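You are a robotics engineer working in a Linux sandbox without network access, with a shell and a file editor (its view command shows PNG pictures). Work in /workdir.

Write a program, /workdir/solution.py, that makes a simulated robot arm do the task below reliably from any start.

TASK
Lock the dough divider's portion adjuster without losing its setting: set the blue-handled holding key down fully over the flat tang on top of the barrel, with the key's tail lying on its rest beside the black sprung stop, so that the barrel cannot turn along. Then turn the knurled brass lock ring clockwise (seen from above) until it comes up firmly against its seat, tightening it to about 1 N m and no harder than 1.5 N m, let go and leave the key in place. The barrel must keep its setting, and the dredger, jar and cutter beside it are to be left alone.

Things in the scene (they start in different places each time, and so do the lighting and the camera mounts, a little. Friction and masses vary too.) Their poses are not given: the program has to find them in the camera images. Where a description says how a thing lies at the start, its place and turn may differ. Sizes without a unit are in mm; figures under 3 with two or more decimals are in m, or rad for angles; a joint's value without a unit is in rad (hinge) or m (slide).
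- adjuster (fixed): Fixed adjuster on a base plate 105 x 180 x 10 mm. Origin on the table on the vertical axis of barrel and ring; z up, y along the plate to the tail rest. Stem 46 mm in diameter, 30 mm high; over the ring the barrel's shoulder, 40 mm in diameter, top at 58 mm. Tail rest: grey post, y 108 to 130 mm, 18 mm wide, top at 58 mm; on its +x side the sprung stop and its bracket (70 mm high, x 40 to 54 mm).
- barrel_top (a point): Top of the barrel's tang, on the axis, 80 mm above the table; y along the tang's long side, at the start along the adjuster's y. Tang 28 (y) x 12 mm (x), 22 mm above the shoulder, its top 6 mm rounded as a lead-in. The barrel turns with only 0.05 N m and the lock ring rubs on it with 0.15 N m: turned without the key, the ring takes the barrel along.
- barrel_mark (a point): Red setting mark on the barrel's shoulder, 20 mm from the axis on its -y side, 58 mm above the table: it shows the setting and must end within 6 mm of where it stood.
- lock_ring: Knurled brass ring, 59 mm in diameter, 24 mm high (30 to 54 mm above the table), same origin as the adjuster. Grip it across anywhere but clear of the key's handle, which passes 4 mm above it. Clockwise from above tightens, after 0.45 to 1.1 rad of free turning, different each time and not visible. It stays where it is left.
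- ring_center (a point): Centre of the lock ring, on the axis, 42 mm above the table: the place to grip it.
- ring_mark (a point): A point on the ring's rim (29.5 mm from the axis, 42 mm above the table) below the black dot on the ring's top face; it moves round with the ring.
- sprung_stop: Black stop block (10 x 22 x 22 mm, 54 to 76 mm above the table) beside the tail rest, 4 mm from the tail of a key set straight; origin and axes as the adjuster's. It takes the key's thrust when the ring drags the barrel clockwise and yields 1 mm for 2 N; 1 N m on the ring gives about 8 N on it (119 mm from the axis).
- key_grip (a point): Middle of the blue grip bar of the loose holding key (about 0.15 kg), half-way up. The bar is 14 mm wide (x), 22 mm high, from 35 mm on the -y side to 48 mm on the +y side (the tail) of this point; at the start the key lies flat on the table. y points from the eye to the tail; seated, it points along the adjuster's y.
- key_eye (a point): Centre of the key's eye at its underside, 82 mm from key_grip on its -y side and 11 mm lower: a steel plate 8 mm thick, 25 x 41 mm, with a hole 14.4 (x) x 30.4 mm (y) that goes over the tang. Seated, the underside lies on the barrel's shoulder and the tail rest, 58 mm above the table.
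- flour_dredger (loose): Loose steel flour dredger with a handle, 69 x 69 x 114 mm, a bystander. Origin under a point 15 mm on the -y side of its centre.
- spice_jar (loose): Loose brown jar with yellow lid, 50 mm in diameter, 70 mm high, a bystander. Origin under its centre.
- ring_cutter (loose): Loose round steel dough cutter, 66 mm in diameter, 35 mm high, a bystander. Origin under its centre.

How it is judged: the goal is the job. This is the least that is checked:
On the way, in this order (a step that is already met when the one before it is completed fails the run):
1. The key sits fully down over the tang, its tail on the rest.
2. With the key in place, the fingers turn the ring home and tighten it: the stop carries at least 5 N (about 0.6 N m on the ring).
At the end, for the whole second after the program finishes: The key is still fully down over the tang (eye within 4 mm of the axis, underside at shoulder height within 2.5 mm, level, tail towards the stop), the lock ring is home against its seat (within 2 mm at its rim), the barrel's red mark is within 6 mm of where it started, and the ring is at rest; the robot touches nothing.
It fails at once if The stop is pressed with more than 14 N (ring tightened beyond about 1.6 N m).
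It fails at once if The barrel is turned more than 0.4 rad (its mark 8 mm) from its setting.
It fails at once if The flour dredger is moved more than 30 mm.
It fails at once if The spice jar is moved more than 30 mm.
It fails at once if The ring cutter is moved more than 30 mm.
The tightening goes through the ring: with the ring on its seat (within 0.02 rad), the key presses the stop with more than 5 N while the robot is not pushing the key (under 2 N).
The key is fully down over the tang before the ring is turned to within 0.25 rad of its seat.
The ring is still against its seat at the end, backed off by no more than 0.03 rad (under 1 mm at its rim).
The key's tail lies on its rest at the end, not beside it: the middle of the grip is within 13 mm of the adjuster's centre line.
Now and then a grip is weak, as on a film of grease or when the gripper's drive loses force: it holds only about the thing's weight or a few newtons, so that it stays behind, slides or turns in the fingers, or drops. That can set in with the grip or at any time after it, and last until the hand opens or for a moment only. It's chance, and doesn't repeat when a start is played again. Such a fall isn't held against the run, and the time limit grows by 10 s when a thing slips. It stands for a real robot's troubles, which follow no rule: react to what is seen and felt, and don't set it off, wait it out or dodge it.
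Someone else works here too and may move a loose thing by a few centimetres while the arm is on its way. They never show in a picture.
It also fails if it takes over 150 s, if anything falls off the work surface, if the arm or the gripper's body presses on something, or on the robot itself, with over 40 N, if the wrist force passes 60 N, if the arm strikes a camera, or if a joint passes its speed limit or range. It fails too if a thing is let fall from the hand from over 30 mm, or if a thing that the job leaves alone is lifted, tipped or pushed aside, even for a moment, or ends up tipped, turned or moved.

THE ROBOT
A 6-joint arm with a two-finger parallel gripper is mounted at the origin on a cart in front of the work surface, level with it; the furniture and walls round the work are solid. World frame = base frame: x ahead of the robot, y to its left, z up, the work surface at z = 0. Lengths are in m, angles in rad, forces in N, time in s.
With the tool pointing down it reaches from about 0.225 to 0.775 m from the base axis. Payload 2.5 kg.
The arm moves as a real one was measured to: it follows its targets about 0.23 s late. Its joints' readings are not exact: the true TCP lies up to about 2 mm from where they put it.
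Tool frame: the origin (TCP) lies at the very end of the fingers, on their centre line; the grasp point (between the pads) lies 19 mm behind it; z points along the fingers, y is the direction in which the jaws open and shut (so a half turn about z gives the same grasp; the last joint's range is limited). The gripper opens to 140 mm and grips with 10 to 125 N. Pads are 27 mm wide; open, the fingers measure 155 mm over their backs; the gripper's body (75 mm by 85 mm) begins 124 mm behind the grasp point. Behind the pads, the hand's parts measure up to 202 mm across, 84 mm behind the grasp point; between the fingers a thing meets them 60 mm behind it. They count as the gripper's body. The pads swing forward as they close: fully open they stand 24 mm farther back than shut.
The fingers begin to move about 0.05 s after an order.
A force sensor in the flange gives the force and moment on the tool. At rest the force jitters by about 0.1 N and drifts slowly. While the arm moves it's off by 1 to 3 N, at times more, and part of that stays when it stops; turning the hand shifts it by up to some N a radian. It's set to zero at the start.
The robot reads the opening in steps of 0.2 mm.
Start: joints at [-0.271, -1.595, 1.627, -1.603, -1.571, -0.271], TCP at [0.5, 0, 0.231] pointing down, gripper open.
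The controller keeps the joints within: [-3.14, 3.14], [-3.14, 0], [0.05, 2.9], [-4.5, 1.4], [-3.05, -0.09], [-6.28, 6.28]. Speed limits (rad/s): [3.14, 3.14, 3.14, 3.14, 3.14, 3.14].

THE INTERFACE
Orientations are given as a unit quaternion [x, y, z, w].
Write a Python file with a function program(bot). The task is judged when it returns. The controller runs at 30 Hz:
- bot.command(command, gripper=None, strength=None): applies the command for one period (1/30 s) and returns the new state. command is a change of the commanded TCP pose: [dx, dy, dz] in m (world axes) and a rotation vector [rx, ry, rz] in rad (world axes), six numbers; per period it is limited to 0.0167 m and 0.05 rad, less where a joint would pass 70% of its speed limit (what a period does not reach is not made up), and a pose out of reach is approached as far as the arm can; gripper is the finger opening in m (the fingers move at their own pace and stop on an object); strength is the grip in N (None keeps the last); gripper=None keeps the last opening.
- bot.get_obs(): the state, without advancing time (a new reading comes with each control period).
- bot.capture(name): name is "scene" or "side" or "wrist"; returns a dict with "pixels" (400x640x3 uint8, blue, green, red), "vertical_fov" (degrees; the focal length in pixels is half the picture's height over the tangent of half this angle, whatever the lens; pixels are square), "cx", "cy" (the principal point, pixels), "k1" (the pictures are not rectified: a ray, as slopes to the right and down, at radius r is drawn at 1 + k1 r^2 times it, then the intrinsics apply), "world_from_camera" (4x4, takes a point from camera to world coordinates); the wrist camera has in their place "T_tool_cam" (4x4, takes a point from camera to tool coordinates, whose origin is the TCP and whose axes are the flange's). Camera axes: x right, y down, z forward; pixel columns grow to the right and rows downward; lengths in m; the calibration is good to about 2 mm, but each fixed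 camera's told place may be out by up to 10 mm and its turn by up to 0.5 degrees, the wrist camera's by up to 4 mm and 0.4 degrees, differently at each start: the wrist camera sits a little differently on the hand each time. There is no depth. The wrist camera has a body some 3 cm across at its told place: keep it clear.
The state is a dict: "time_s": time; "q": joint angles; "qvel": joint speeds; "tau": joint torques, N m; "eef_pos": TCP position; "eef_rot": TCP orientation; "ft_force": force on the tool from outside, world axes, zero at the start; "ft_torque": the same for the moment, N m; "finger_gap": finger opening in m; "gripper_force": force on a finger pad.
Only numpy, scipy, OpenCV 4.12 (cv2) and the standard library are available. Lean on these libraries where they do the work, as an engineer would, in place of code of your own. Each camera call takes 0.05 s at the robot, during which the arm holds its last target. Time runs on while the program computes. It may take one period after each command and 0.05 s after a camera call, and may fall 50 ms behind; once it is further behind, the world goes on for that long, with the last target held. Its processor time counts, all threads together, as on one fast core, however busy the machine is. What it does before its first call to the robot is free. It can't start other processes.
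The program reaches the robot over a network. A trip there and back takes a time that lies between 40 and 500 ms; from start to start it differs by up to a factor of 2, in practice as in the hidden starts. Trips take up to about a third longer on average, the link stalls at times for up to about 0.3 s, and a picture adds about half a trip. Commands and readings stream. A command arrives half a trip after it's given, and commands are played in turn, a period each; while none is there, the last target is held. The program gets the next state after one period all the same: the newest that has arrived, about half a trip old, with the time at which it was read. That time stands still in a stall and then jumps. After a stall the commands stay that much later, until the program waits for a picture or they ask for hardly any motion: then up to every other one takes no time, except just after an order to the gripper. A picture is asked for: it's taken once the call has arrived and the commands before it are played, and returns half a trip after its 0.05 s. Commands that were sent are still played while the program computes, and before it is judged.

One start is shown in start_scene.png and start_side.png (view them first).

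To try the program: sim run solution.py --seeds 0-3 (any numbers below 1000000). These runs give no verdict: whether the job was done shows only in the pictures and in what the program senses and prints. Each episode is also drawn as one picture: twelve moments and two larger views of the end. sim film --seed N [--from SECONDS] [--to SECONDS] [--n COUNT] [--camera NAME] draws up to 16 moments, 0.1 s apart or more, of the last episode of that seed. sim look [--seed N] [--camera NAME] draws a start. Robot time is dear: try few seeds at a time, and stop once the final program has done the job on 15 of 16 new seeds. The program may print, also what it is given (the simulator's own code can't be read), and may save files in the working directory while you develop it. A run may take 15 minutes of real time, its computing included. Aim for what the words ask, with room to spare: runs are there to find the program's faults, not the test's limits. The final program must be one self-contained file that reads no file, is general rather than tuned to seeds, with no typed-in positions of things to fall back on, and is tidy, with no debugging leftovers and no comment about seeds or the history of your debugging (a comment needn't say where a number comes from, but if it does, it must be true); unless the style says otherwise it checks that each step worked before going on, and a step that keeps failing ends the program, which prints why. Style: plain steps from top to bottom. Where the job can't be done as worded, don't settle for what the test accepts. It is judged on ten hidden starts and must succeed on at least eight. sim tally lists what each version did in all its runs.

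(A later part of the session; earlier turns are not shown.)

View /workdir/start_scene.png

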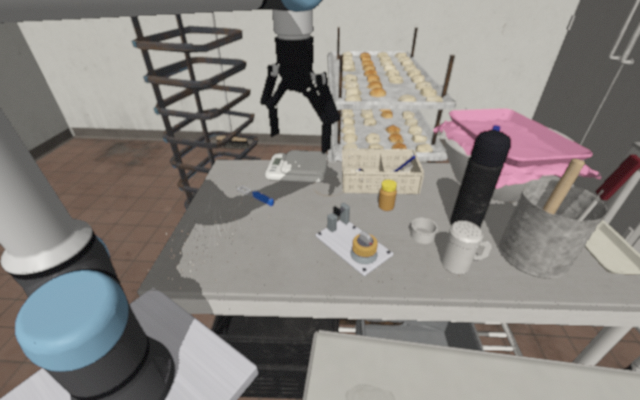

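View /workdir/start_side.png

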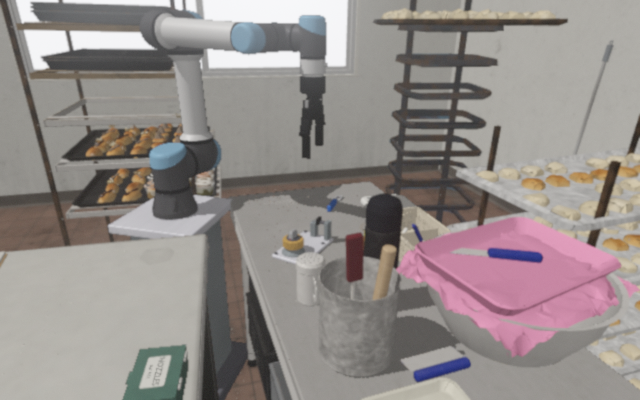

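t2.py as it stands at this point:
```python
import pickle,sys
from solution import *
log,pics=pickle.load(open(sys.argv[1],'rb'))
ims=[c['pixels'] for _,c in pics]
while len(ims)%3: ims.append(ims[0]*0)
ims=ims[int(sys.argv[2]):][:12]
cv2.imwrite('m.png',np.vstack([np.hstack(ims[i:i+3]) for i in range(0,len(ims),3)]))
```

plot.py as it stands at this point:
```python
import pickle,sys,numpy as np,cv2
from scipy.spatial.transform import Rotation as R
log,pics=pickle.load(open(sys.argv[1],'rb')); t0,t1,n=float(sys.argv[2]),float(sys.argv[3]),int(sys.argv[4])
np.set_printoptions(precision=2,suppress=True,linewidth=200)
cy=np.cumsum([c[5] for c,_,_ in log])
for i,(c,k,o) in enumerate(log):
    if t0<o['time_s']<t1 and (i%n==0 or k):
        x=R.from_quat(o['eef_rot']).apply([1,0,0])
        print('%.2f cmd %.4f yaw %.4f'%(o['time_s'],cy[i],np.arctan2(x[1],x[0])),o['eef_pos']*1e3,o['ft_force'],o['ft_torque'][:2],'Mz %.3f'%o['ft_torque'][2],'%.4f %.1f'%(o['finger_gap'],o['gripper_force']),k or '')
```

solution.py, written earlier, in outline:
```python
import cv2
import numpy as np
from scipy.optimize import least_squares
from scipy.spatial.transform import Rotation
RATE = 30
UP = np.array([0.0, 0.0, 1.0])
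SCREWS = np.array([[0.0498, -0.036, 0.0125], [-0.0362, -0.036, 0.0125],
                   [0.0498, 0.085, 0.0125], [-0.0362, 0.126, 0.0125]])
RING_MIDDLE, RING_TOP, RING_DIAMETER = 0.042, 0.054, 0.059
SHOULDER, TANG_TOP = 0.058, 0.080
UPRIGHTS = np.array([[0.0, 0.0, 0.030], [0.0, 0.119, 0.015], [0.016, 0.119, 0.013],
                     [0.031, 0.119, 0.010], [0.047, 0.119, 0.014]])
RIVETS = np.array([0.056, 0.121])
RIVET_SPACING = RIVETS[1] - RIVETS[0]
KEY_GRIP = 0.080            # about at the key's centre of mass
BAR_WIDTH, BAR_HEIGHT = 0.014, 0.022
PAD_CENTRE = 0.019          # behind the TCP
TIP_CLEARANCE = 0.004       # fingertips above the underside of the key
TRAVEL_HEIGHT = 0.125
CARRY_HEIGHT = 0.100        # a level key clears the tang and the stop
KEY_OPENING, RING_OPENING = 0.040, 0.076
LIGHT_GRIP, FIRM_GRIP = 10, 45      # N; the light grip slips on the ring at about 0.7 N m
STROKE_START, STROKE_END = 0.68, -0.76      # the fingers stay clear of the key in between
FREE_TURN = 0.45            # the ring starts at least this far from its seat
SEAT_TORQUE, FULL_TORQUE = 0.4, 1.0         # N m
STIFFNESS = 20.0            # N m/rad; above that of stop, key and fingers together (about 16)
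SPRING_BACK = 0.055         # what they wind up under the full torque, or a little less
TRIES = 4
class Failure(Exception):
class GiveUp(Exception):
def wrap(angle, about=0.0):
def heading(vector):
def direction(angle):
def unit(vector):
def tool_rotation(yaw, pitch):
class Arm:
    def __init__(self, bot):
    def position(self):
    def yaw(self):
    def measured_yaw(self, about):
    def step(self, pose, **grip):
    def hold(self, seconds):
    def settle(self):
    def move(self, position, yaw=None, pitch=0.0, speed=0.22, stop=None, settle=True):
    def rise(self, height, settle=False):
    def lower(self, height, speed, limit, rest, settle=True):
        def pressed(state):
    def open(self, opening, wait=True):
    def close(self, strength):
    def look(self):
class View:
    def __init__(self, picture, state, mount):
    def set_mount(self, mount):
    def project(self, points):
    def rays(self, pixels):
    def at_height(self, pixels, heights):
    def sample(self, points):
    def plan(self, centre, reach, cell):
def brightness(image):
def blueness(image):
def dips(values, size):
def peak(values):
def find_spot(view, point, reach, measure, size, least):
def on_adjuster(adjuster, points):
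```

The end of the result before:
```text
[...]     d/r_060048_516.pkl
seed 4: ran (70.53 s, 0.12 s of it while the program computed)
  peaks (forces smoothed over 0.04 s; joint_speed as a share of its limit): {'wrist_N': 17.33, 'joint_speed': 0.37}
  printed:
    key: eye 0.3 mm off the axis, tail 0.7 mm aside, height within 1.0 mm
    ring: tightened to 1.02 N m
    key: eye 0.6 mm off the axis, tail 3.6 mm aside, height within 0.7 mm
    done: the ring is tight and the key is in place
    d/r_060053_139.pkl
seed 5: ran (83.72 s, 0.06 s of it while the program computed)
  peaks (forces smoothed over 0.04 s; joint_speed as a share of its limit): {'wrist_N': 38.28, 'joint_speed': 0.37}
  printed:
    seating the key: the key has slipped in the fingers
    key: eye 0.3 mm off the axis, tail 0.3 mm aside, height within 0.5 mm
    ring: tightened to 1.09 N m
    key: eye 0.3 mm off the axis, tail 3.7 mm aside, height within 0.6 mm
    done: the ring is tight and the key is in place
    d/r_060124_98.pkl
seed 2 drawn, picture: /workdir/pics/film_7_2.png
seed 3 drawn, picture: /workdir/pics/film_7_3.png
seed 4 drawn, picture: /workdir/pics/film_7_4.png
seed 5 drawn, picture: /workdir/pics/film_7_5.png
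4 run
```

```bash
cd /workdir; python3 t2.py d/r_060059_770.pkl 9; cp m.png m2.png;  python3 t2.py d/r_060124_98.pkl 5; python3 plot.py d/r_060124_98.pkl 20 42 6
```

View /workdir/m2.png

View /workdir/m.png

```text
20.01 cmd 0.6281 yaw 0.6281 [401.1  272.24   4.26] [-1.08 -1.64  4.62] [-0.04  0.31] Mz 0.068 0.0115 47.7 
20.22 cmd 0.6281 yaw 0.6281 [401.08 272.22   4.22] [ 0.2  -1.04  3.03] [-0.01 -0.01] Mz 0.084 0.0115 46.7 
20.40 cmd 0.6281 yaw 0.6281 [400.9  272.16   4.04] [ 0.04 -1.39  1.45] [-0.08  0.03] Mz 0.048 0.0136 7.5 
21.15 cmd 0.6281 yaw 0.6281 [400.91 272.13   4.04] [-0.23 -1.51  1.49] [-0.08  0.03] Mz 0.060 0.0136 7.4 
21.35 cmd 0.6281 yaw 0.6281 [400.91 272.12   4.03] [-0.43 -1.17  1.07] [-0.08  0.03] Mz 0.050 0.0136 7.4 
21.50 cmd 0.6281 yaw 0.6281 [400.9  272.15   4.05] [-0.09 -1.18  1.18] [-0.06 -0.01] Mz 0.044 0.0136 7.4 
21.74 cmd 0.6281 yaw 0.6281 [400.72 272.07   7.26] [-0.56 -1.34 -1.34] [-0.08  0.01] Mz 0.036 0.0136 6.8 
21.92 cmd 0.6281 yaw 0.6281 [400.89 272.14  14.29] [-0.61 -0.61 -0.62] [-0.02  0.04] Mz 0.032 0.0136 5.7 
22.14 cmd 0.6281 yaw 0.6281 [400.84 272.13  18.19] [-0.78 -0.6  -0.89] [-0.05  0.02] Mz 0.036 0.0134 7.2 
22.90 cmd 0.6281 yaw 0.6281 [400.82 272.09  18.95] [-0.4  -0.98 -0.85] [-0.06 -0.01] Mz 0.031 0.0134 7.2 
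23.09 cmd 0.6281 yaw 0.6281 [400.8  272.1   18.94] [-0.61 -0.68 -0.8 ] [-0.07 -0.03] Mz 0.035 0.0134 7.2 
23.27 cmd 0.6281 yaw 0.6281 [400.81 272.09  18.94] [-0.55 -0.85 -0.91] [-0.07 -0.02] Mz 0.036 0.0134 7.2 
23.33 cmd 0.6281 yaw 0.6281 [400.83 272.11  18.96] [-0.42 -0.54 -0.73] [-0.07 -0.02] Mz 0.028 0.0134 7.2 {'gripper': 0.0, 'strength': 10}
23.48 cmd 0.6281 yaw 0.6281 [400.82 272.1   18.95] [-0.46 -0.83 -1.06] [-0.07 -0.02] Mz 0.039 0.0134 7.2 
23.69 cmd 0.6281 yaw 0.6280 [400.85 272.09  18.98] [-0.53 -0.83 -0.26] [-0.09  0.07] Mz 0.036 0.0130 10.8 
23.89 cmd 0.6281 yaw 0.6281 [400.88 272.13  18.9 ] [-2.36 -1.25  4.59] [-0.28  0.5 ] Mz 0.039 0.0130 11.1 
24.10 cmd 0.6281 yaw 0.6282 [401.98 272.52  17.71] [-7.47 -3.67 29.97] [-0.77  2.2 ] Mz 0.072 0.0130 13.8 
24.29 cmd 0.6281 yaw 0.6284 [402.82 273.09  13.31] [-5.05 -0.06 36.25] [0.26 1.43] Mz 0.092 0.0130 16.8 
24.49 cmd 0.6281 yaw 0.6284 [403.04 273.26  10.86] [-2.19  1.9  29.73] [0.94 0.32] Mz 0.072 0.0130 17.3 
24.69 cmd 0.6281 yaw 0.6281 [400.78 272.11  13.68] [-0.5  -0.59 -1.46] [-0.06  0.05] Mz 0.041 0.0130 14.5 
24.87 cmd 0.6281 yaw 0.6281 [400.79 272.12  17.38] [-0.02 -1.57 -1.95] [-0.08  0.01] Mz 0.043 0.0130 14.5 
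25.09 cmd 0.6281 yaw 0.6281 [400.78 272.09  18.54] [-0.14 -1.15 -1.89] [-0.07 -0.  ] Mz 0.047 0.0130 14.5 {'gripper': 0.04}
25.30 cmd 0.6281 yaw 0.6281 [400.73 272.09  18.69] [-0.2  -1.29 -1.81] [-0.09  0.02] Mz 0.045 0.0130 14.5 
25.49 cmd 0.6281 yaw 0.6281 [400.81 272.12  18.79] [-0.18 -1.02 -0.41] [-0.06 -0.01] Mz 0.043 0.0272 0.0 
25.68 cmd 0.6281 yaw 0.6281 [400.84 272.12  18.83] [-0.5  -1.14 -0.41] [-0.08  0.01] Mz 0.039 0.0400 0.0 
25.90 cmd 0.6281 yaw 0.6281 [400.85 272.12  18.84] [-0.57 -1.18 -0.6 ] [-0.08  0.01] Mz 0.048 0.0400 0.0 
26.08 cmd 0.6281 yaw 0.6281 [400.77 272.1   19.  ] [-0.92 -0.86 -0.72] [-0.07  0.02] Mz 0.035 0.0400 0.0 
26.30 cmd 0.6281 yaw 0.6281 [400.71 272.07  29.01] [-0.79 -0.68 -1.19] [-0.07  0.02] Mz 0.045 0.0400 0.0 
26.43 cmd 0.6281 yaw 0.6281 [400.99 272.16  45.44] [ 0.18 -1.19 -2.44] [-0.08  0.02] Mz 0.046 0.0400 0.0 {'gripper': 0.14}
26.49 cmd 0.6238 yaw 0.6281 [401.22 272.24  56.96] [ 0.45  0.05 -1.78] [-0.05  0.01] Mz 0.031 0.0400 0.0 
26.70 cmd 0.5767 yaw 0.6281 [401.68 272.4   95.22] [-0.93 -0.67 -0.39] [-0.04  0.02] Mz 0.037 0.0400 0.0 
26.88 cmd 0.4925 yaw 0.6280 [401.38 272.28 116.54] [-1.17 -0.15  0.91] [-0.03  0.05] Mz 0.034 0.0562 0.0 
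27.09 cmd 0.4068 yaw 0.6153 [402.12 267.66 128.03] [-0.32 -0.33 -0.14] [0.01 0.07] Mz 0.045 0.1083 0.0 
27.23 cmd 0.3212 yaw 0.5841 [405.15 256.61 140.29] [-1.38 -0.32  0.16] [-0.01  0.09] Mz 0.063 0.1395 0.0 
27.49 cmd 0.2355 yaw 0.4881 [414.83 222.73 175.33] [ 0.61 -0.12  0.55] [-0.03  0.04] Mz 0.038 0.1401 0.0 
27.70 cmd 0.1499 yaw 0.4005 [423.26 191.74 206.95] [-0.41 -0.91  1.2 ] [-0.02 -0.  ] Mz 0.010 0.1401 0.0 
27.89 cmd 0.0642 yaw 0.3187 [430.98 162.8  236.44] [ 0.75  0.81 -0.16] [-0.04  0.01] Mz 0.023 0.1401 0.0 
28.08 cmd 0.0085 yaw 0.2366 [438.72 133.78 266.02] [-1.7  -0.08  0.87] [-0.02  0.01] Mz 0.009 0.1401 0.0 
28.30 cmd -0.0000 yaw 0.1438 [447.43 100.96 299.41] [-0.04  0.25  0.11] [-0.02  0.02] Mz 0.025 0.1401 0.0 
28.48 cmd -0.0000 yaw 0.0726 [454.07  75.72 325.19] [-0.58  0.69 -0.87] [-0.06 -0.02] Mz -0.000 0.1401 0.0 
28.69 cmd -0.0000 yaw 0.0175 [458.8   56.16 345.03] [-1.16 -0.42 -0.28] [-0.07 -0.01] Mz 0.000 0.1401 0.0 
28.90 cmd -0.0000 yaw 0.0030 [459.83  51.07 350.1 ] [-0.49 -0.56 -0.42] [-0.03 -0.  ] Mz 0.006 0.1401 0.0 
29.63 cmd -0.0000 yaw -0.0000 [460.01  50.01 351.2 ] [ 0.09 -0.18 -0.33] [-0.02 -0.01] Mz -0.001 0.1401 0.0 
29.68 cmd -0.0000 yaw -0.0000 [460.01  50.   351.2 ] [-0.15  0.11 -0.07] [-0.01 -0.01] Mz -0.002 0.1401 0.0 {'gripper': 0.04}
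29.80 cmd 0.0214 yaw -0.0000 [460.    50.   351.18] [-0.02 -0.11 -0.41] [-0.01 -0.  ] Mz 0.005 0.1401 0.0 
29.98 cmd 0.0929 yaw -0.0000 [460.01  50.01 351.21] [-0.08 -0.22 -0.19] [-0.02 -0.01] Mz 0.007 0.1401 0.0 
30.23 cmd 0.1786 yaw 0.0032 [459.75  51.1  350.05] [-0.01 -0.33  0.47] [-0.07 -0.02] Mz -0.001 0.0822 0.0 
30.43 cmd 0.2644 yaw 0.0345 [456.98  62.07 338.86] [ 0.23 -1.19  1.59] [-0.1  -0.02] Mz 0.005 0.0402 0.0 
30.64 cmd 0.3501 yaw 0.1063 [450.38  87.39 313.06] [0.77 0.3  1.7 ] [-0.05 -0.02] Mz 0.003 0.0400 0.0 
30.84 cmd 0.4359 yaw 0.1889 [442.56 116.46 283.32] [ 0.36 -1.31  0.86] [-0.05 -0.  ] Mz 0.023 0.0400 0.0 
31.04 cmd 0.5216 yaw 0.2741 [434.38 146.4  252.65] [-0.75 -1.05  0.39] [-0.03  0.03] Mz 0.026 0.0400 0.0 
31.23 cmd 0.5988 yaw 0.3562 [426.47 175.23 223.04] [-0.51 -2.87 -0.03] [-0.06  0.04] Mz 0.043 0.0400 0.0 
31.38 cmd 0.6288 yaw 0.4169 [420.59 196.56 201.22] [ 1.37 -2.3   0.32] [-0.06  0.01] Mz 0.033 0.0400 0.0 
31.63 cmd 0.6288 yaw 0.5271 [409.87 235.26 161.56] [-1.22 -1.54 -0.7 ] [-0.02  0.04] Mz 0.035 0.0400 0.0 
31.84 cmd 0.6288 yaw 0.5959 [402.63 259.39 136.68] [ 0.12 -0.67  0.7 ] [0.01 0.06] Mz 0.053 0.0400 0.0 
32.02 cmd 0.6288 yaw 0.6210 [399.83 268.15 127.73] [-0.64 -0.87  0.34] [-0.04  0.06] Mz 0.056 0.0400 0.0 
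32.18 cmd 0.6288 yaw 0.6268 [399.22 270.15 125.69] [-1.14 -1.23  0.05] [-0.08  0.07] Mz 0.072 0.0400 0.0 
32.99 cmd 0.6288 yaw 0.6288 [399.04 270.83 125.01] [-0.53 -1.43  0.12] [-0.09  0.06] Mz 0.059 0.0400 0.0 
33.17 cmd 0.6288 yaw 0.6288 [399.02 270.84 124.99] [-0.69 -1.53  0.36] [-0.09  0.05] Mz 0.065 0.0400 0.0 
33.38 cmd 0.6288 yaw 0.6288 [399.63 271.26 125.01] [-1.35 -1.93  0.52] [-0.11  0.11] Mz 0.068 0.0400 0.0 
33.58 cmd 0.6288 yaw 0.6288 [407.13 276.53 125.15] [-2.06 -2.1  -0.02] [-0.14  0.16] Mz 0.060 0.0400 0.0 
33.75 cmd 0.6288 yaw 0.6288 [424.84 288.81 125.38] [-0.82 -2.02  0.19] [-0.07  0.03] Mz 0.056 0.0400 0.0 
33.94 cmd 0.6288 yaw 0.6288 [441.24 300.36 125.15] [-0.5  -1.43  0.6 ] [-0.02 -0.  ] Mz 0.066 0.0400 0.0 
34.15 cmd 0.6288 yaw 0.6288 [446.91 304.48 125.  ] [-0.58 -0.78  0.26] [-0.06  0.03] Mz 0.052 0.0400 0.0 
34.93 cmd 0.6288 yaw 0.6288 [448.15 305.4  124.99] [-0.9  -0.91  0.18] [-0.07  0.05] Mz 0.049 0.0400 0.0 
35.13 cmd 0.6285 yaw 0.6288 [448.17 305.4  125.  ] [-0.95 -0.87 -0.13] [-0.06  0.06] Mz 0.046 0.0400 0.0 
35.27 cmd 0.6278 yaw 0.6288 [448.16 305.39 124.98] [-0.86 -1.06 -0.1 ] [-0.07  0.05] Mz 0.056 0.0400 0.0 
35.53 cmd 0.6275 yaw 0.6287 [445.68 303.55 124.91] [ 0.18  0.08 -0.03] [ 0.02 -0.04] Mz 0.027 0.0400 0.0 
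35.72 cmd 0.6275 yaw 0.6284 [432.75 293.95 125.06] [-0.67 -0.3   0.42] [ 0.   -0.01] Mz 0.024 0.0400 0.0 
35.92 cmd 0.6275 yaw 0.6279 [411.73 278.5  125.3 ] [-0.91 -0.72  0.23] [-0.09  0.08] Mz 0.029 0.0400 0.0 
36.13 cmd 0.6275 yaw 0.6276 [402.3  271.62 122.12] [-0.09 -0.32  0.21] [-0.05  0.06] Mz 0.021 0.0400 0.0 
36.33 cmd 0.6275 yaw 0.6276 [400.71 270.34 102.37] [-0.12 -0.98  1.49] [-0.07  0.04] Mz 0.051 0.0400 0.0 
36.49 cmd 0.6275 yaw 0.6276 [400.48 270.16  75.12] [-0.57 -0.54 -0.07] [-0.06  0.06] Mz 0.050 0.0400 0.0 
36.73 cmd 0.6275 yaw 0.6275 [399.89 269.9   43.41] [-1.15 -1.16  0.29] [-0.05  0.09] Mz 0.052 0.0400 0.0 
36.91 cmd 0.6275 yaw 0.6276 [399.75 269.86  36.21] [-1.   -1.28 -0.23] [-0.08  0.07] Mz 0.059 0.0400 0.0 
37.09 cmd 0.6275 yaw 0.6275 [399.75 269.86  34.44] [-0.69 -0.99 -0.22] [-0.06  0.05] Mz 0.044 0.0400 0.0 
38.02 cmd 0.6275 yaw 0.6275 [399.74 269.84  33.97] [-0.83 -1.26  0.01] [-0.07  0.06] Mz 0.062 0.0400 0.0 
38.23 cmd 0.6272 yaw 0.6275 [399.77 269.86  34.  ] [-0.88 -1.35  0.12] [-0.07  0.06] Mz 0.056 0.0400 0.0 
38.43 cmd 0.6266 yaw 0.6275 [399.76 269.85  33.99] [-0.51 -1.    0.15] [-0.07  0.07] Mz 0.050 0.0400 0.0 
38.66 cmd 0.6266 yaw 0.6274 [399.78 269.87  33.77] [-1.33 -1.07  0.43] [-0.07  0.07] Mz 0.064 0.0400 0.0 
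38.85 cmd 0.6266 yaw 0.6270 [399.74 269.84  32.25] [-1.02 -1.2  -0.42] [-0.07  0.06] Mz 0.057 0.0400 0.0 
39.04 cmd 0.6266 yaw 0.6267 [399.76 269.85  30.81] [-0.64 -0.9  -0.03] [-0.06  0.06] Mz 0.038 0.0400 0.0 
39.26 cmd 0.6266 yaw 0.6266 [399.76 269.85  27.51] [-0.13 -1.35  0.84] [-0.06  0.07] Mz 0.050 0.0400 0.0 
39.43 cmd 0.6266 yaw 0.6265 [399.78 269.84  23.15] [-0.71 -1.63  0.93] [-0.05  0.06] Mz 0.046 0.0400 0.0 
39.62 cmd 0.6266 yaw 0.6266 [399.75 269.83  18.04] [-0.51 -0.58 -0.06] [-0.06  0.07] Mz 0.059 0.0400 0.0 
39.83 cmd 0.6266 yaw 0.6266 [399.76 269.84  12.23] [-0.67 -1.16  0.22] [-0.06  0.05] Mz 0.052 0.0400 0.0 
40.05 cmd 0.6266 yaw 0.6266 [399.73 269.83   6.88] [-1.08 -0.99  0.56] [-0.05  0.09] Mz 0.051 0.0400 0.0 
40.25 cmd 0.6266 yaw 0.6266 [399.7  269.84   4.6 ] [-0.78 -1.28  0.12] [-0.07  0.07] Mz 0.057 0.0400 0.0 
40.36 cmd 0.6266 yaw 0.6266 [399.72 269.84   4.23] [-0.59 -1.    0.93] [-0.06  0.08] Mz 0.051 0.0400 0.0 {'gripper': 0.0, 'strength': 45}
40.44 cmd 0.6266 yaw 0.6265 [399.73 269.83   4.11] [-0.59 -1.03  0.66] [-0.06  0.08] Mz 0.064 0.0400 0.0 
40.64 cmd 0.6266 yaw 0.6266 [399.74 269.84   4.02] [-0.82 -1.12  0.88] [-0.07  0.07] Mz 0.053 0.0400 0.0 
40.82 cmd 0.6266 yaw 0.6266 [399.74 269.83   3.99] [-0.92 -1.46  0.92] [-0.06  0.07] Mz 0.052 0.0177 0.0 
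41.02 cmd 0.6266 yaw 0.6266 [399.97 269.93   4.22] [-1.15 -1.    4.05] [-0.04  0.15] Mz 0.072 0.0115 47.4 
41.78 cmd 0.6266 yaw 0.6266 [399.97 269.94   4.23] [-0.68 -1.4   4.54] [-0.03  0.16] Mz 0.072 0.0115 47.4 
41.98 cmd 0.6266 yaw 0.6266 [399.98 269.93   4.23] [-0.86 -1.33  4.37] [-0.03  0.15] Mz 0.063 0.0115 47.4
```

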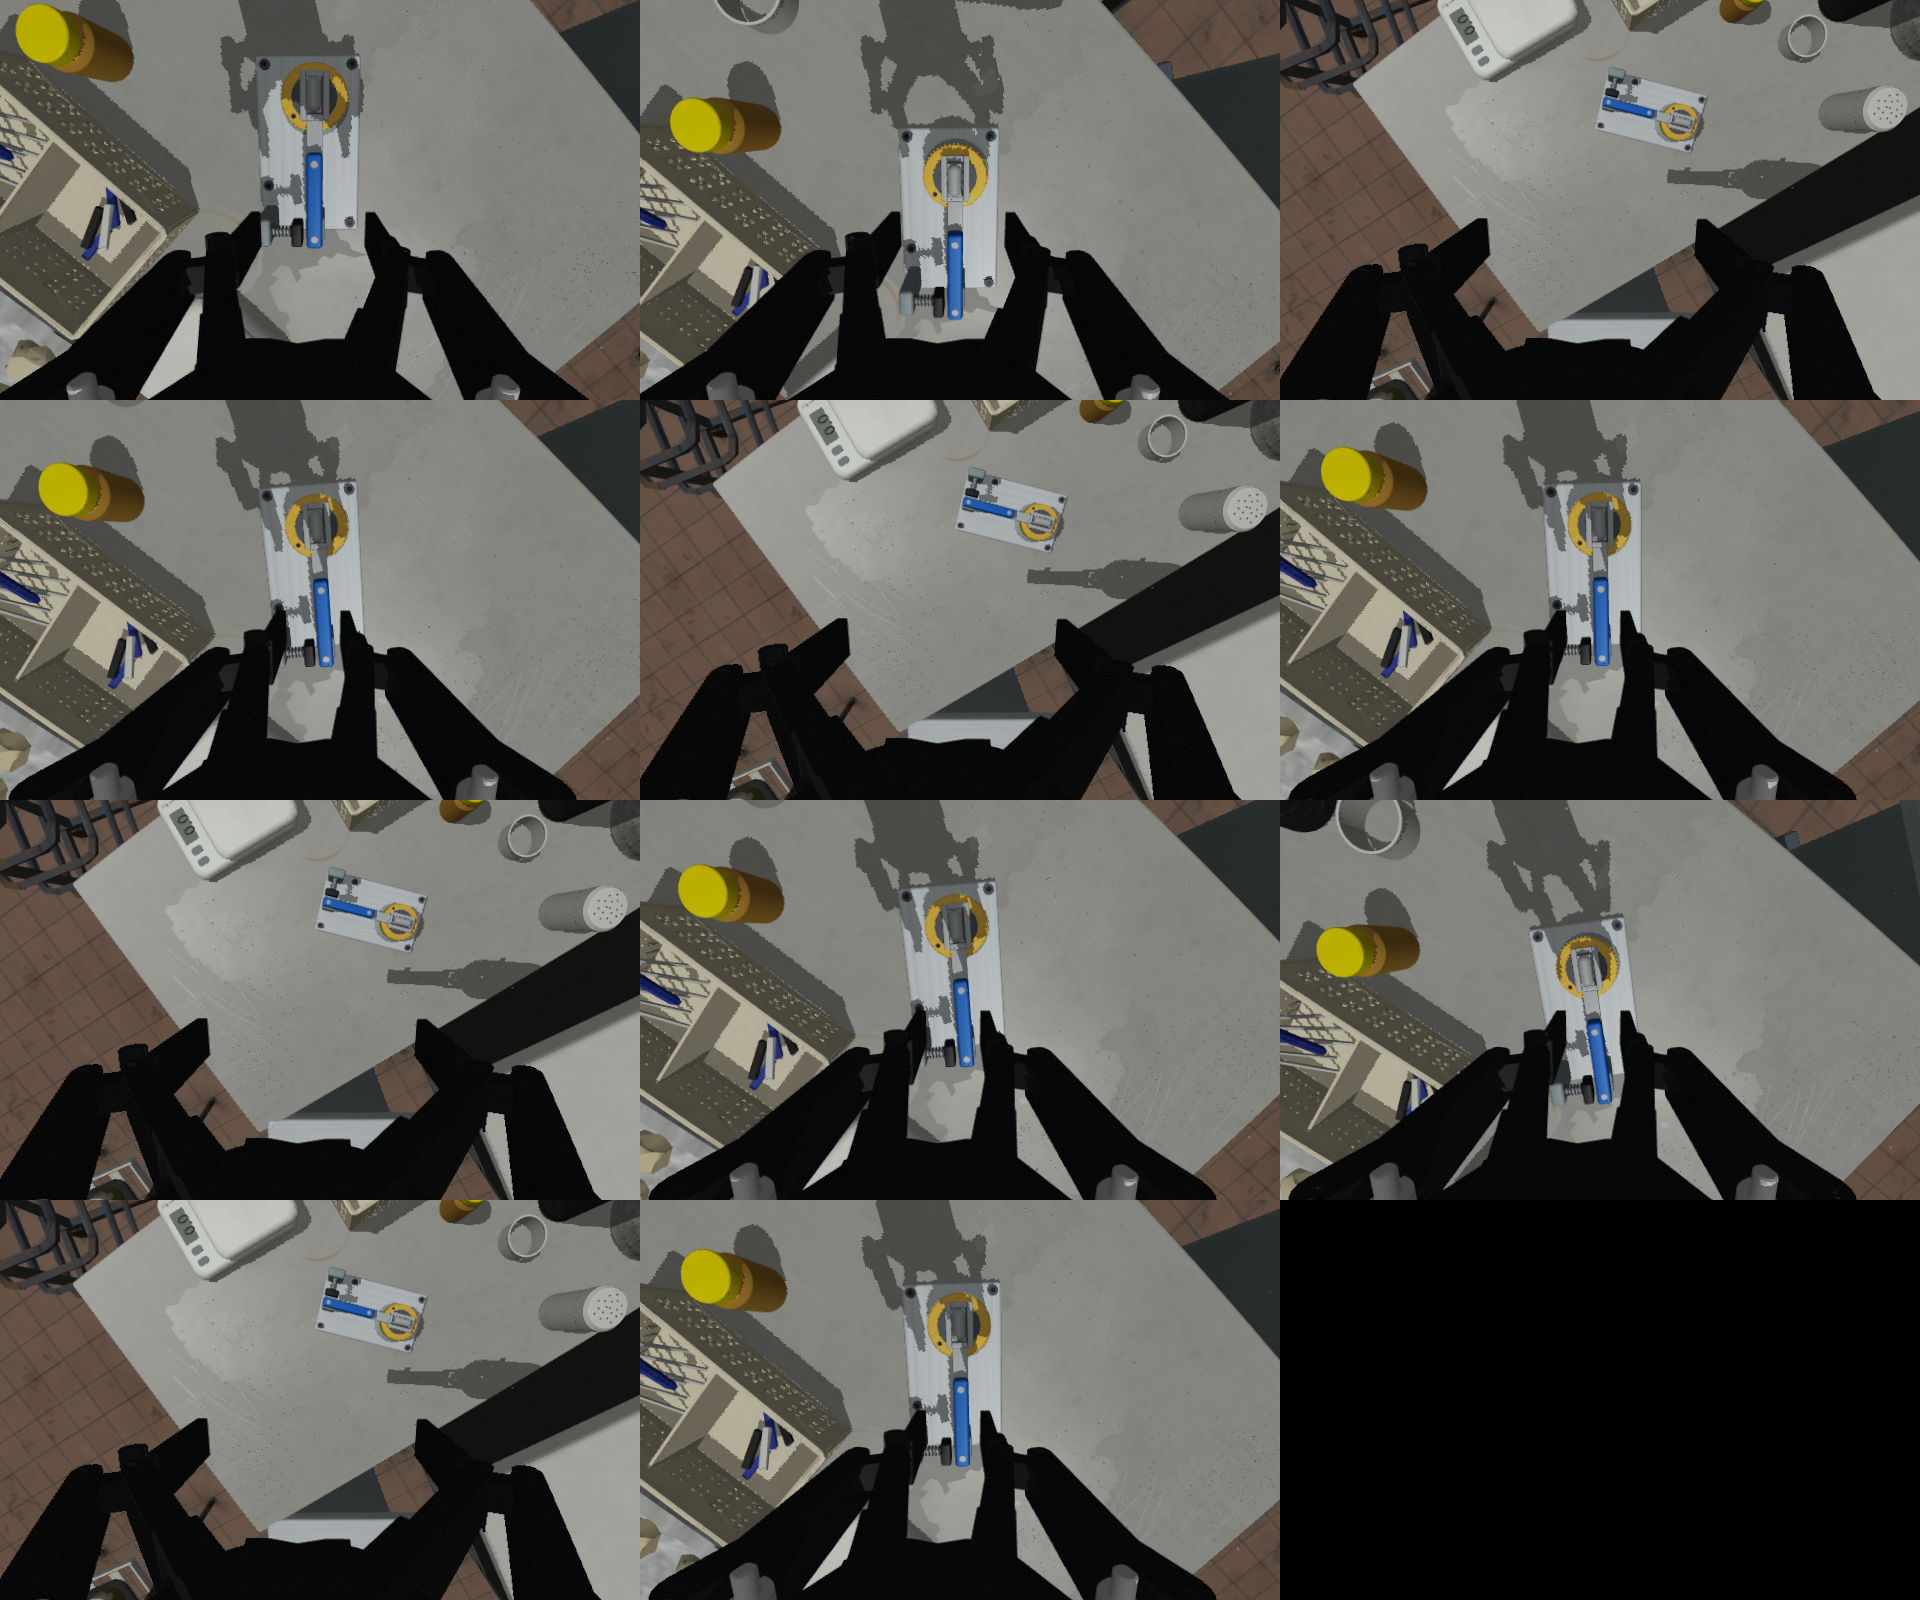

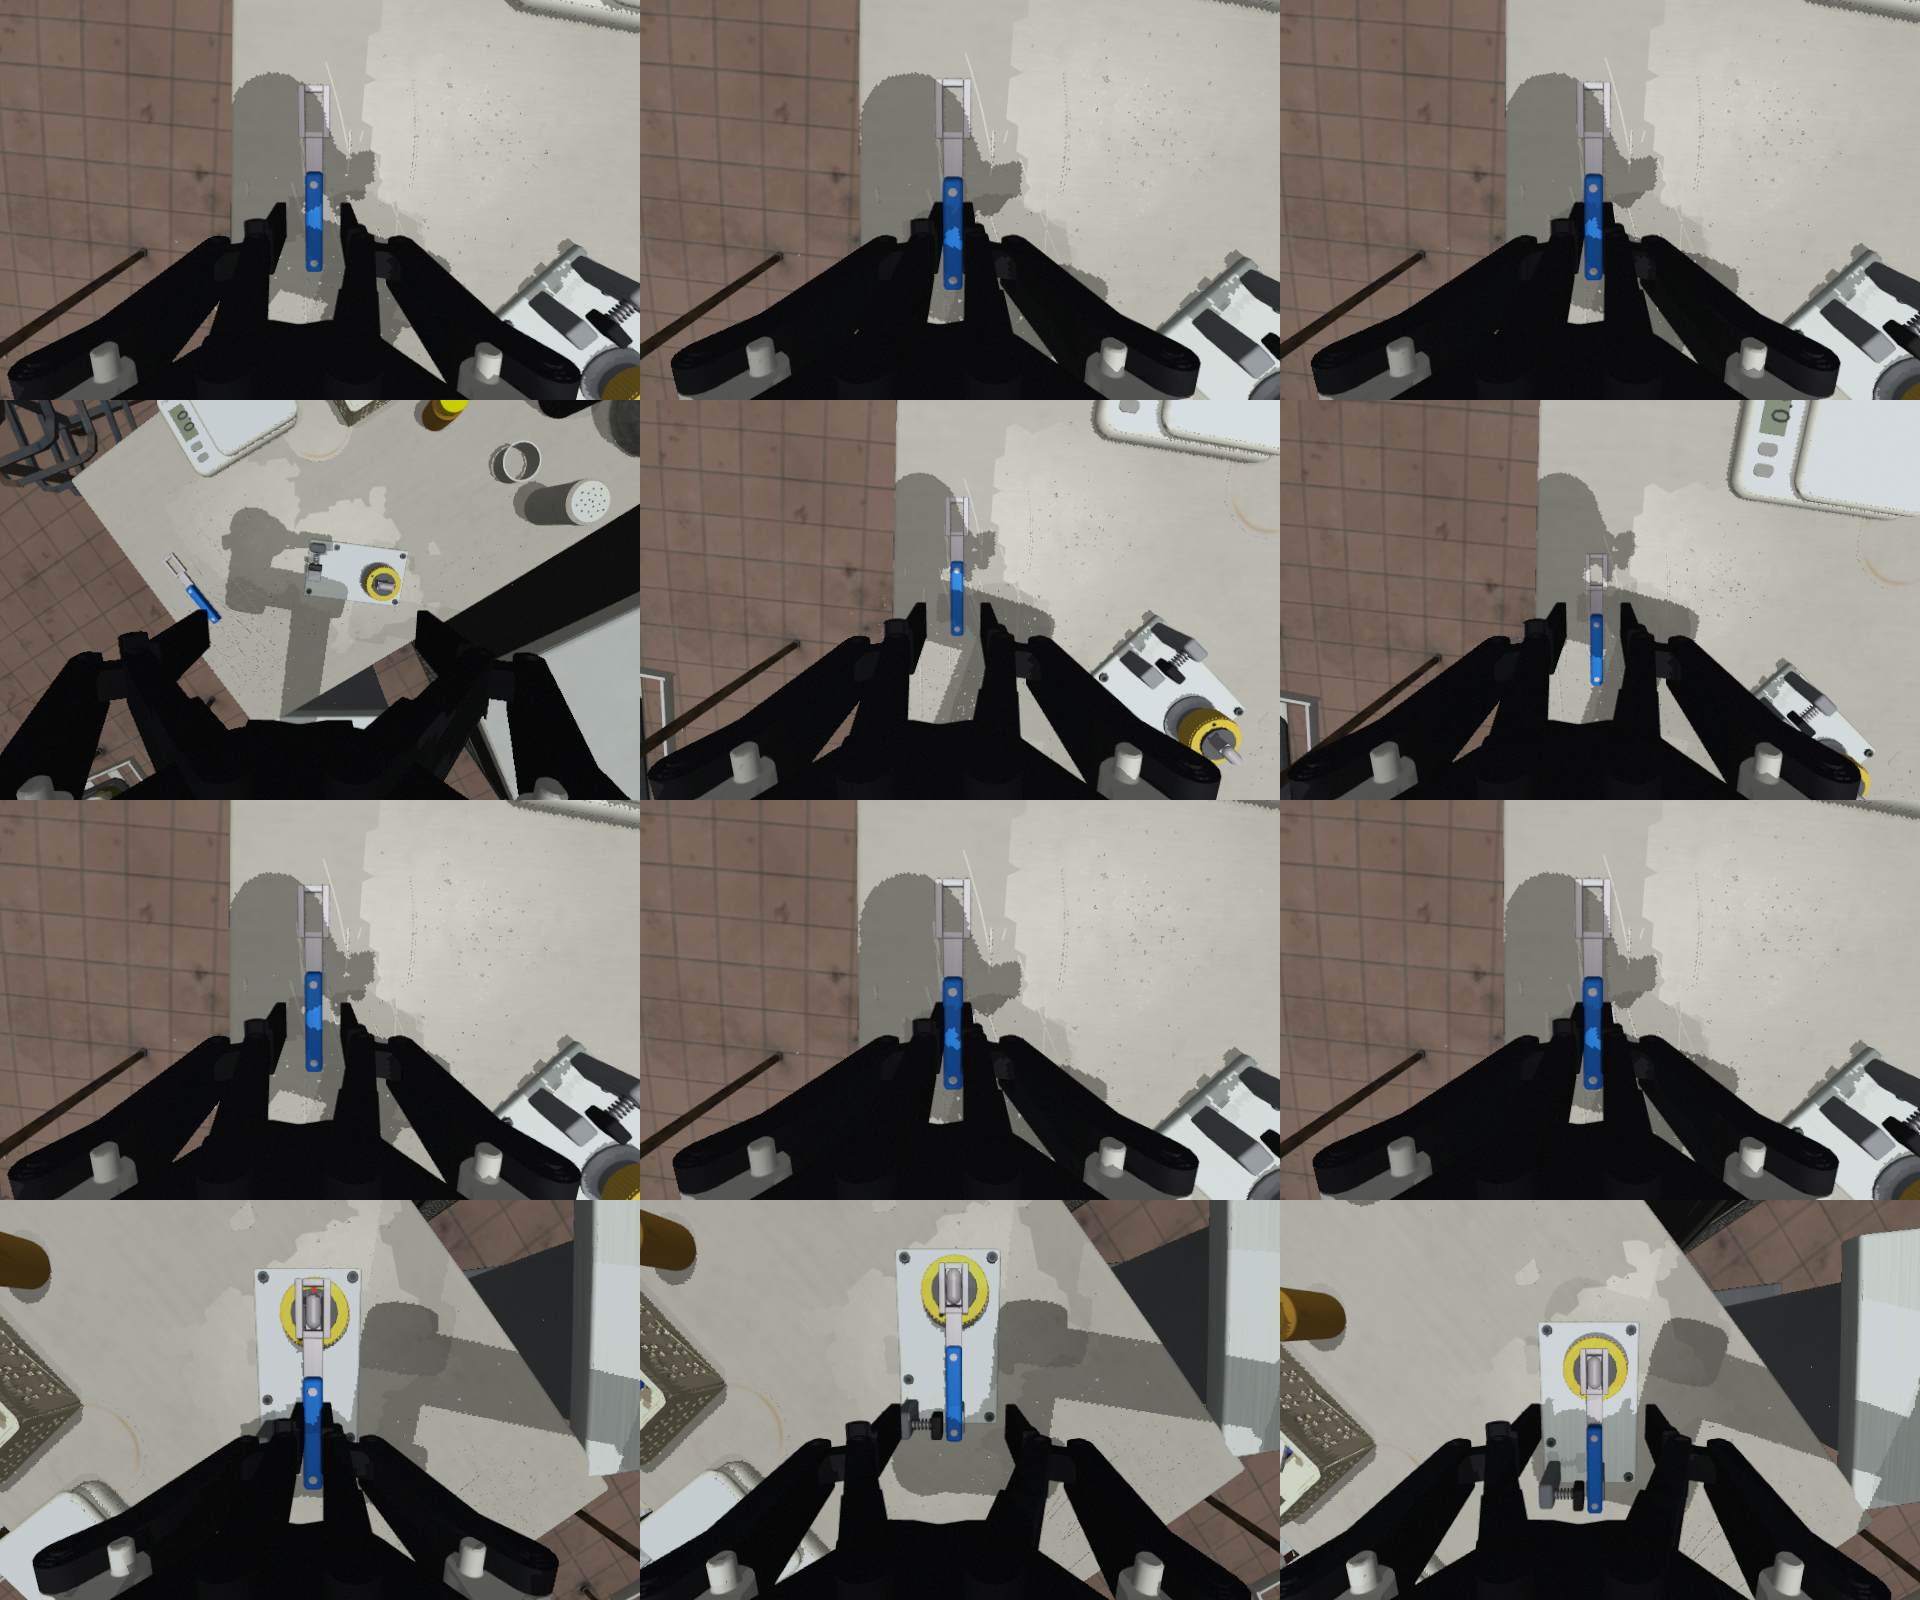

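```bash
cd /workdir; cat > t3.py <<'E'
import pickle,sys
from solution import *
np.set_printoptions(precision=2,suppress=True,linewidth=170)
for fn in sys.argv[1:]:
    log,pics=pickle.load(open(fn,'rb'))
    V=[View(c,log[i][2],np.zeros(6)) for i,c in pics]
    adj=find_adjuster(V[0]); m=np.zeros(6); S=[]
    for v in V[1:4]:
        v.set_mount(m); S.append((v,find_screws(v,adj,.012))); adj,m,ms=fit_adjuster(S,adj,m,True)
    print(fn,adj*1e3,m*1e3,ms)
    exp=on_adjuster(adj,[[0,r,.08] for r in RIVETS]); W=[]
    for k,v in enumerate(V):
        v.set_mount(m)
        if k>3 and abs(v.tcp[2]-.11)<.002:
            sc=find_screws(v,adj,.005); px=find_rivets(v,exp,.01); W.append((v,px))
            print(k,np.array([v.project(on_adjuster(adj,s))-p for s,p in sc]).ravel(), (v.project(exp)-px).ravel(), (log[pics[k][0]+6][2]['eef_pos']-v.tcp)*1e3)
            if len(W)%2==0: print('  tri',Rotation.from_euler('z',-adj[2]-np.pi/2).apply(triangulate(*zip(*W[-2:]))-exp).ravel()*1e3)
E
python3 t3.py d/r_060*.pkl;  python3 plot.py d/r_060059_770.pkl 26 38 8
```

```text
d/r_060048_516.pkl [  536.71  -203.74 -1515.41] [-0.31 -0.14 -0.33  1.64  0.69  1.09] [0.23 0.09 0.09 0.07 0.03 0.01 0.07 0.16 0.17 0.1  0.35 0.2 ]
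9 [ 0.37  0.27  0.25 -0.66  0.44  0.19  0.02  0.02] [0.58 0.62 0.6  0.3 ] [ 0.   -0.    0.01]
10 [-0.37  0.19 -0.18 -0.53 -0.04 -0.09 -0.27 -0.05] [ 0.05  0.37  0.01 -0.  ] [0.01 0.   0.02]
  tri [ 0.23 -0.57  0.65  0.22 -0.63  1.03]
11 [-0.29 -0.18 -0.16 -0.64 -0.05 -0.21 -0.31 -0.2 ] [1.5  0.41 3.74 0.05] [-0.    0.01 -0.02]
26.31 cmd -4.1386 yaw 2.1446 [553.09 189.62  18.87] [-1.21  1.15 -2.07] [-0.03 -0.01] Mz 0.026 0.0113 47.5 
26.55 cmd -4.1386 yaw 2.1446 [553.07 189.64  18.87] [-1.15  1.37 -2.44] [-0.03 -0.01] Mz 0.032 0.0113 47.5 
26.82 cmd -4.1346 yaw 2.1446 [553.09 189.64  20.  ] [-1.33  1.22 -1.51] [-0.02 -0.02] Mz 0.026 0.0113 47.5 
27.12 cmd -3.9615 yaw 2.1446 [553.05 189.61  38.29] [-1.77  1.74 -3.87] [-0.03 -0.01] Mz 0.033 0.0113 47.5 
27.38 cmd -3.6466 yaw 2.1446 [553.67 189.69  79.21] [-1.85  2.16 -1.67] [-0.02 -0.02] Mz 0.025 0.0113 47.6 
27.62 cmd -3.3317 yaw 2.1608 [553.42 188.37  96.67] [-1.05  1.43 -1.88] [ 0.03 -0.01] Mz 0.026 0.0113 47.5 
27.91 cmd -3.0168 yaw 2.3425 [554.2  173.07  99.59] [-1.28  2.47 -0.93] [ 0.01 -0.02] Mz 0.025 0.0113 47.5 
28.18 cmd -2.7019 yaw 2.6457 [555.82 147.39  99.85] [-2.4   1.02 -1.19] [-0.01 -0.04] Mz 0.036 0.0113 47.5 
28.45 cmd -2.3870 yaw 2.9585 [557.45 120.99  99.86] [-1.09  1.84 -2.04] [-0.02 -0.02] Mz 0.033 0.0113 47.5 
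28.68 cmd -2.0721 yaw -3.0494 [558.89  97.77  99.88] [-0.13  1.3  -2.18] [-0.01 -0.03] Mz 0.025 0.0113 47.5 
28.98 cmd -1.8399 yaw -2.7050 [560.65  68.74  99.87] [-0.81  1.45 -1.49] [-0.   -0.03] Mz 0.028 0.0113 47.5 
29.26 cmd -1.8163 yaw -2.3704 [562.38  40.55  99.88] [-1.88 -0.26 -0.63] [-0.   -0.03] Mz 0.021 0.0113 47.5 
29.50 cmd -1.8163 yaw -2.0874 [563.82  16.66  99.85] [-0.27  0.15 -0.7 ] [-0.01 -0.02] Mz 0.022 0.0113 47.5 
29.77 cmd -1.8163 yaw -1.8725 [564.86  -1.59  99.86] [-2.68 -0.46 -1.76] [-0.05 -0.03] Mz 0.033 0.0113 47.5 
30.05 cmd -1.8163 yaw -1.8218 [565.06  -5.75  99.86] [-1.69 -0.64 -1.07] [ 0.01 -0.02] Mz 0.013 0.0113 47.5 
31.13 cmd -1.8163 yaw -1.8163 [565.09  -6.18  99.87] [-1.71 -0.36 -1.44] [ 0.01 -0.02] Mz 0.013 0.0113 47.5 
31.38 cmd -1.8171 yaw -1.8163 [565.09  -6.15  99.87] [-1.78 -0.29 -1.18] [ 0.01 -0.01] Mz 0.016 0.0113 47.5 
31.64 cmd -1.8172 yaw -1.8163 [565.09  -6.16  99.87] [-1.83 -0.23 -1.66] [ 0.02 -0.02] Mz 0.009 0.0113 47.5 
31.92 cmd -1.8172 yaw -1.8166 [565.05  -6.19  95.42] [-1.81 -0.51 -1.25] [ 0.02 -0.02] Mz 0.018 0.0113 47.5 
32.17 cmd -1.8172 yaw -1.8171 [564.72  -6.17  88.52] [-1.78 -0.04 -1.6 ] [ 0.02 -0.02] Mz 0.019 0.0113 47.5 
32.45 cmd -1.8172 yaw -1.8172 [564.72  -6.17  87.23] [-1.87 -0.37 -1.13] [ 0.02 -0.02] Mz 0.014 0.0113 47.5 
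32.73 cmd -1.8172 yaw -1.8172 [564.71  -6.19  87.11] [-2.12 -0.52 -1.03] [ 0.02 -0.02] Mz 0.019 0.0113 47.5 
32.97 cmd -1.8172 yaw -1.8172 [564.71  -6.19  87.1 ] [-2.12 -0.66 -1.55] [ 0.02 -0.02] Mz 0.015 0.0113 47.5 
33.26 cmd -1.8172 yaw -1.8172 [564.72  -6.18  86.99] [-2.12 -0.62 -1.01] [ 0.02 -0.02] Mz 0.023 0.0113 47.5 
33.53 cmd -1.8172 yaw -1.8172 [564.71  -6.18  86.16] [-2.28 -0.47 -1.11] [ 0.02 -0.02] Mz 0.018 0.0113 47.5 
33.79 cmd -1.8172 yaw -1.8172 [564.7   -6.18  84.87] [-2.02 -0.48 -0.81] [ 0.02 -0.01] Mz 0.009 0.0113 47.5 
34.04 cmd -1.8172 yaw -1.8173 [564.71  -6.2   83.47] [-1.35 -0.66 -1.38] [ 0.03 -0.02] Mz 0.023 0.0113 47.5 
34.33 cmd -1.8172 yaw -1.8172 [564.71  -6.17  81.77] [-1.46 -0.68 -1.17] [ 0.01 -0.01] Mz 0.021 0.0113 47.5 
34.52 cmd -1.8172 yaw -1.8172 [564.71  -6.17  80.7 ] [-1.18 -0.65 -1.55] [ 0.02 -0.02] Mz 0.020 0.0113 47.5 
34.83 cmd -1.8172 yaw -1.8172 [564.7   -6.17  78.82] [-2.08 -0.66 -1.47] [ 0.02 -0.01] Mz 0.017 0.0113 47.5 
35.12 cmd -1.8172 yaw -1.8172 [564.71  -6.19  77.45] [-2.13 -0.6  -1.91] [ 0.02 -0.02] Mz 0.018 0.0113 47.5 
35.38 cmd -1.8172 yaw -1.8172 [564.73  -6.17  76.27] [-1.6  -1.   -1.11] [ 0.02 -0.02] Mz 0.014 0.0113 47.5 
35.65 cmd -1.8172 yaw -1.8172 [564.72  -6.18  73.39] [-1.31 -0.19 -0.97] [ 0.01 -0.01] Mz -0.003 0.0113 47.5 
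35.92 cmd -1.8172 yaw -1.8172 [564.7   -6.16  69.54] [-1.5  -0.75 -1.37] [ 0.02 -0.02] Mz 0.020 0.0113 47.5 
36.19 cmd -1.8172 yaw -1.8172 [564.69  -6.17  65.96] [-2.07 -0.2  -1.  ] [ 0.01 -0.01] Mz 0.022 0.0113 47.5 
36.44 cmd -1.8172 yaw -1.8172 [564.7   -6.18  64.36] [-2.64 -0.68 -1.3 ] [ 0.01 -0.02] Mz 0.020 0.0113 47.5 
36.72 cmd -1.8172 yaw -1.8172 [564.7   -6.19  63.91] [-2.13 -0.53 -1.18] [ 0.02 -0.02] Mz 0.017 0.0113 47.5 
36.94 cmd -1.8172 yaw -1.8172 [564.7   -6.19  63.63] [-1.74 -0.81 -1.1 ] [ 0.02 -0.02] Mz 0.015 0.0113 47.5 
37.25 cmd -1.8172 yaw -1.8172 [564.7   -6.18  63.23] [-1.83 -0.55 -1.25] [ 0.03 -0.01] Mz 0.013 0.0113 47.5 
37.52 cmd -1.8172 yaw -1.8172 [564.71  -6.2   62.86] [-1.59 -0.43 -0.99] [ 0.02 -0.01] Mz 0.019 0.0113 47.5 
37.80 cmd -1.8172 yaw -1.8172 [564.71  -6.18  62.5 ] [-1.6  -0.53 -0.63] [ 0.02 -0.01] Mz 0.012 0.0113 47.5 
Traceback (most recent call last):
  File "/workdir/t3.py", line 16, in <module>
    print(k,np.array([v.project(on_adjuster(adj,s))-p for s,p in sc]).ravel(), (v.project(exp)-px).ravel(), (log[pics[k][0]+6][2]['eef_pos']-v.tcp)*1e3)
                                                                                                             ~~~^^^^^^^^^^^^^^
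IndexError: list index out of range
```

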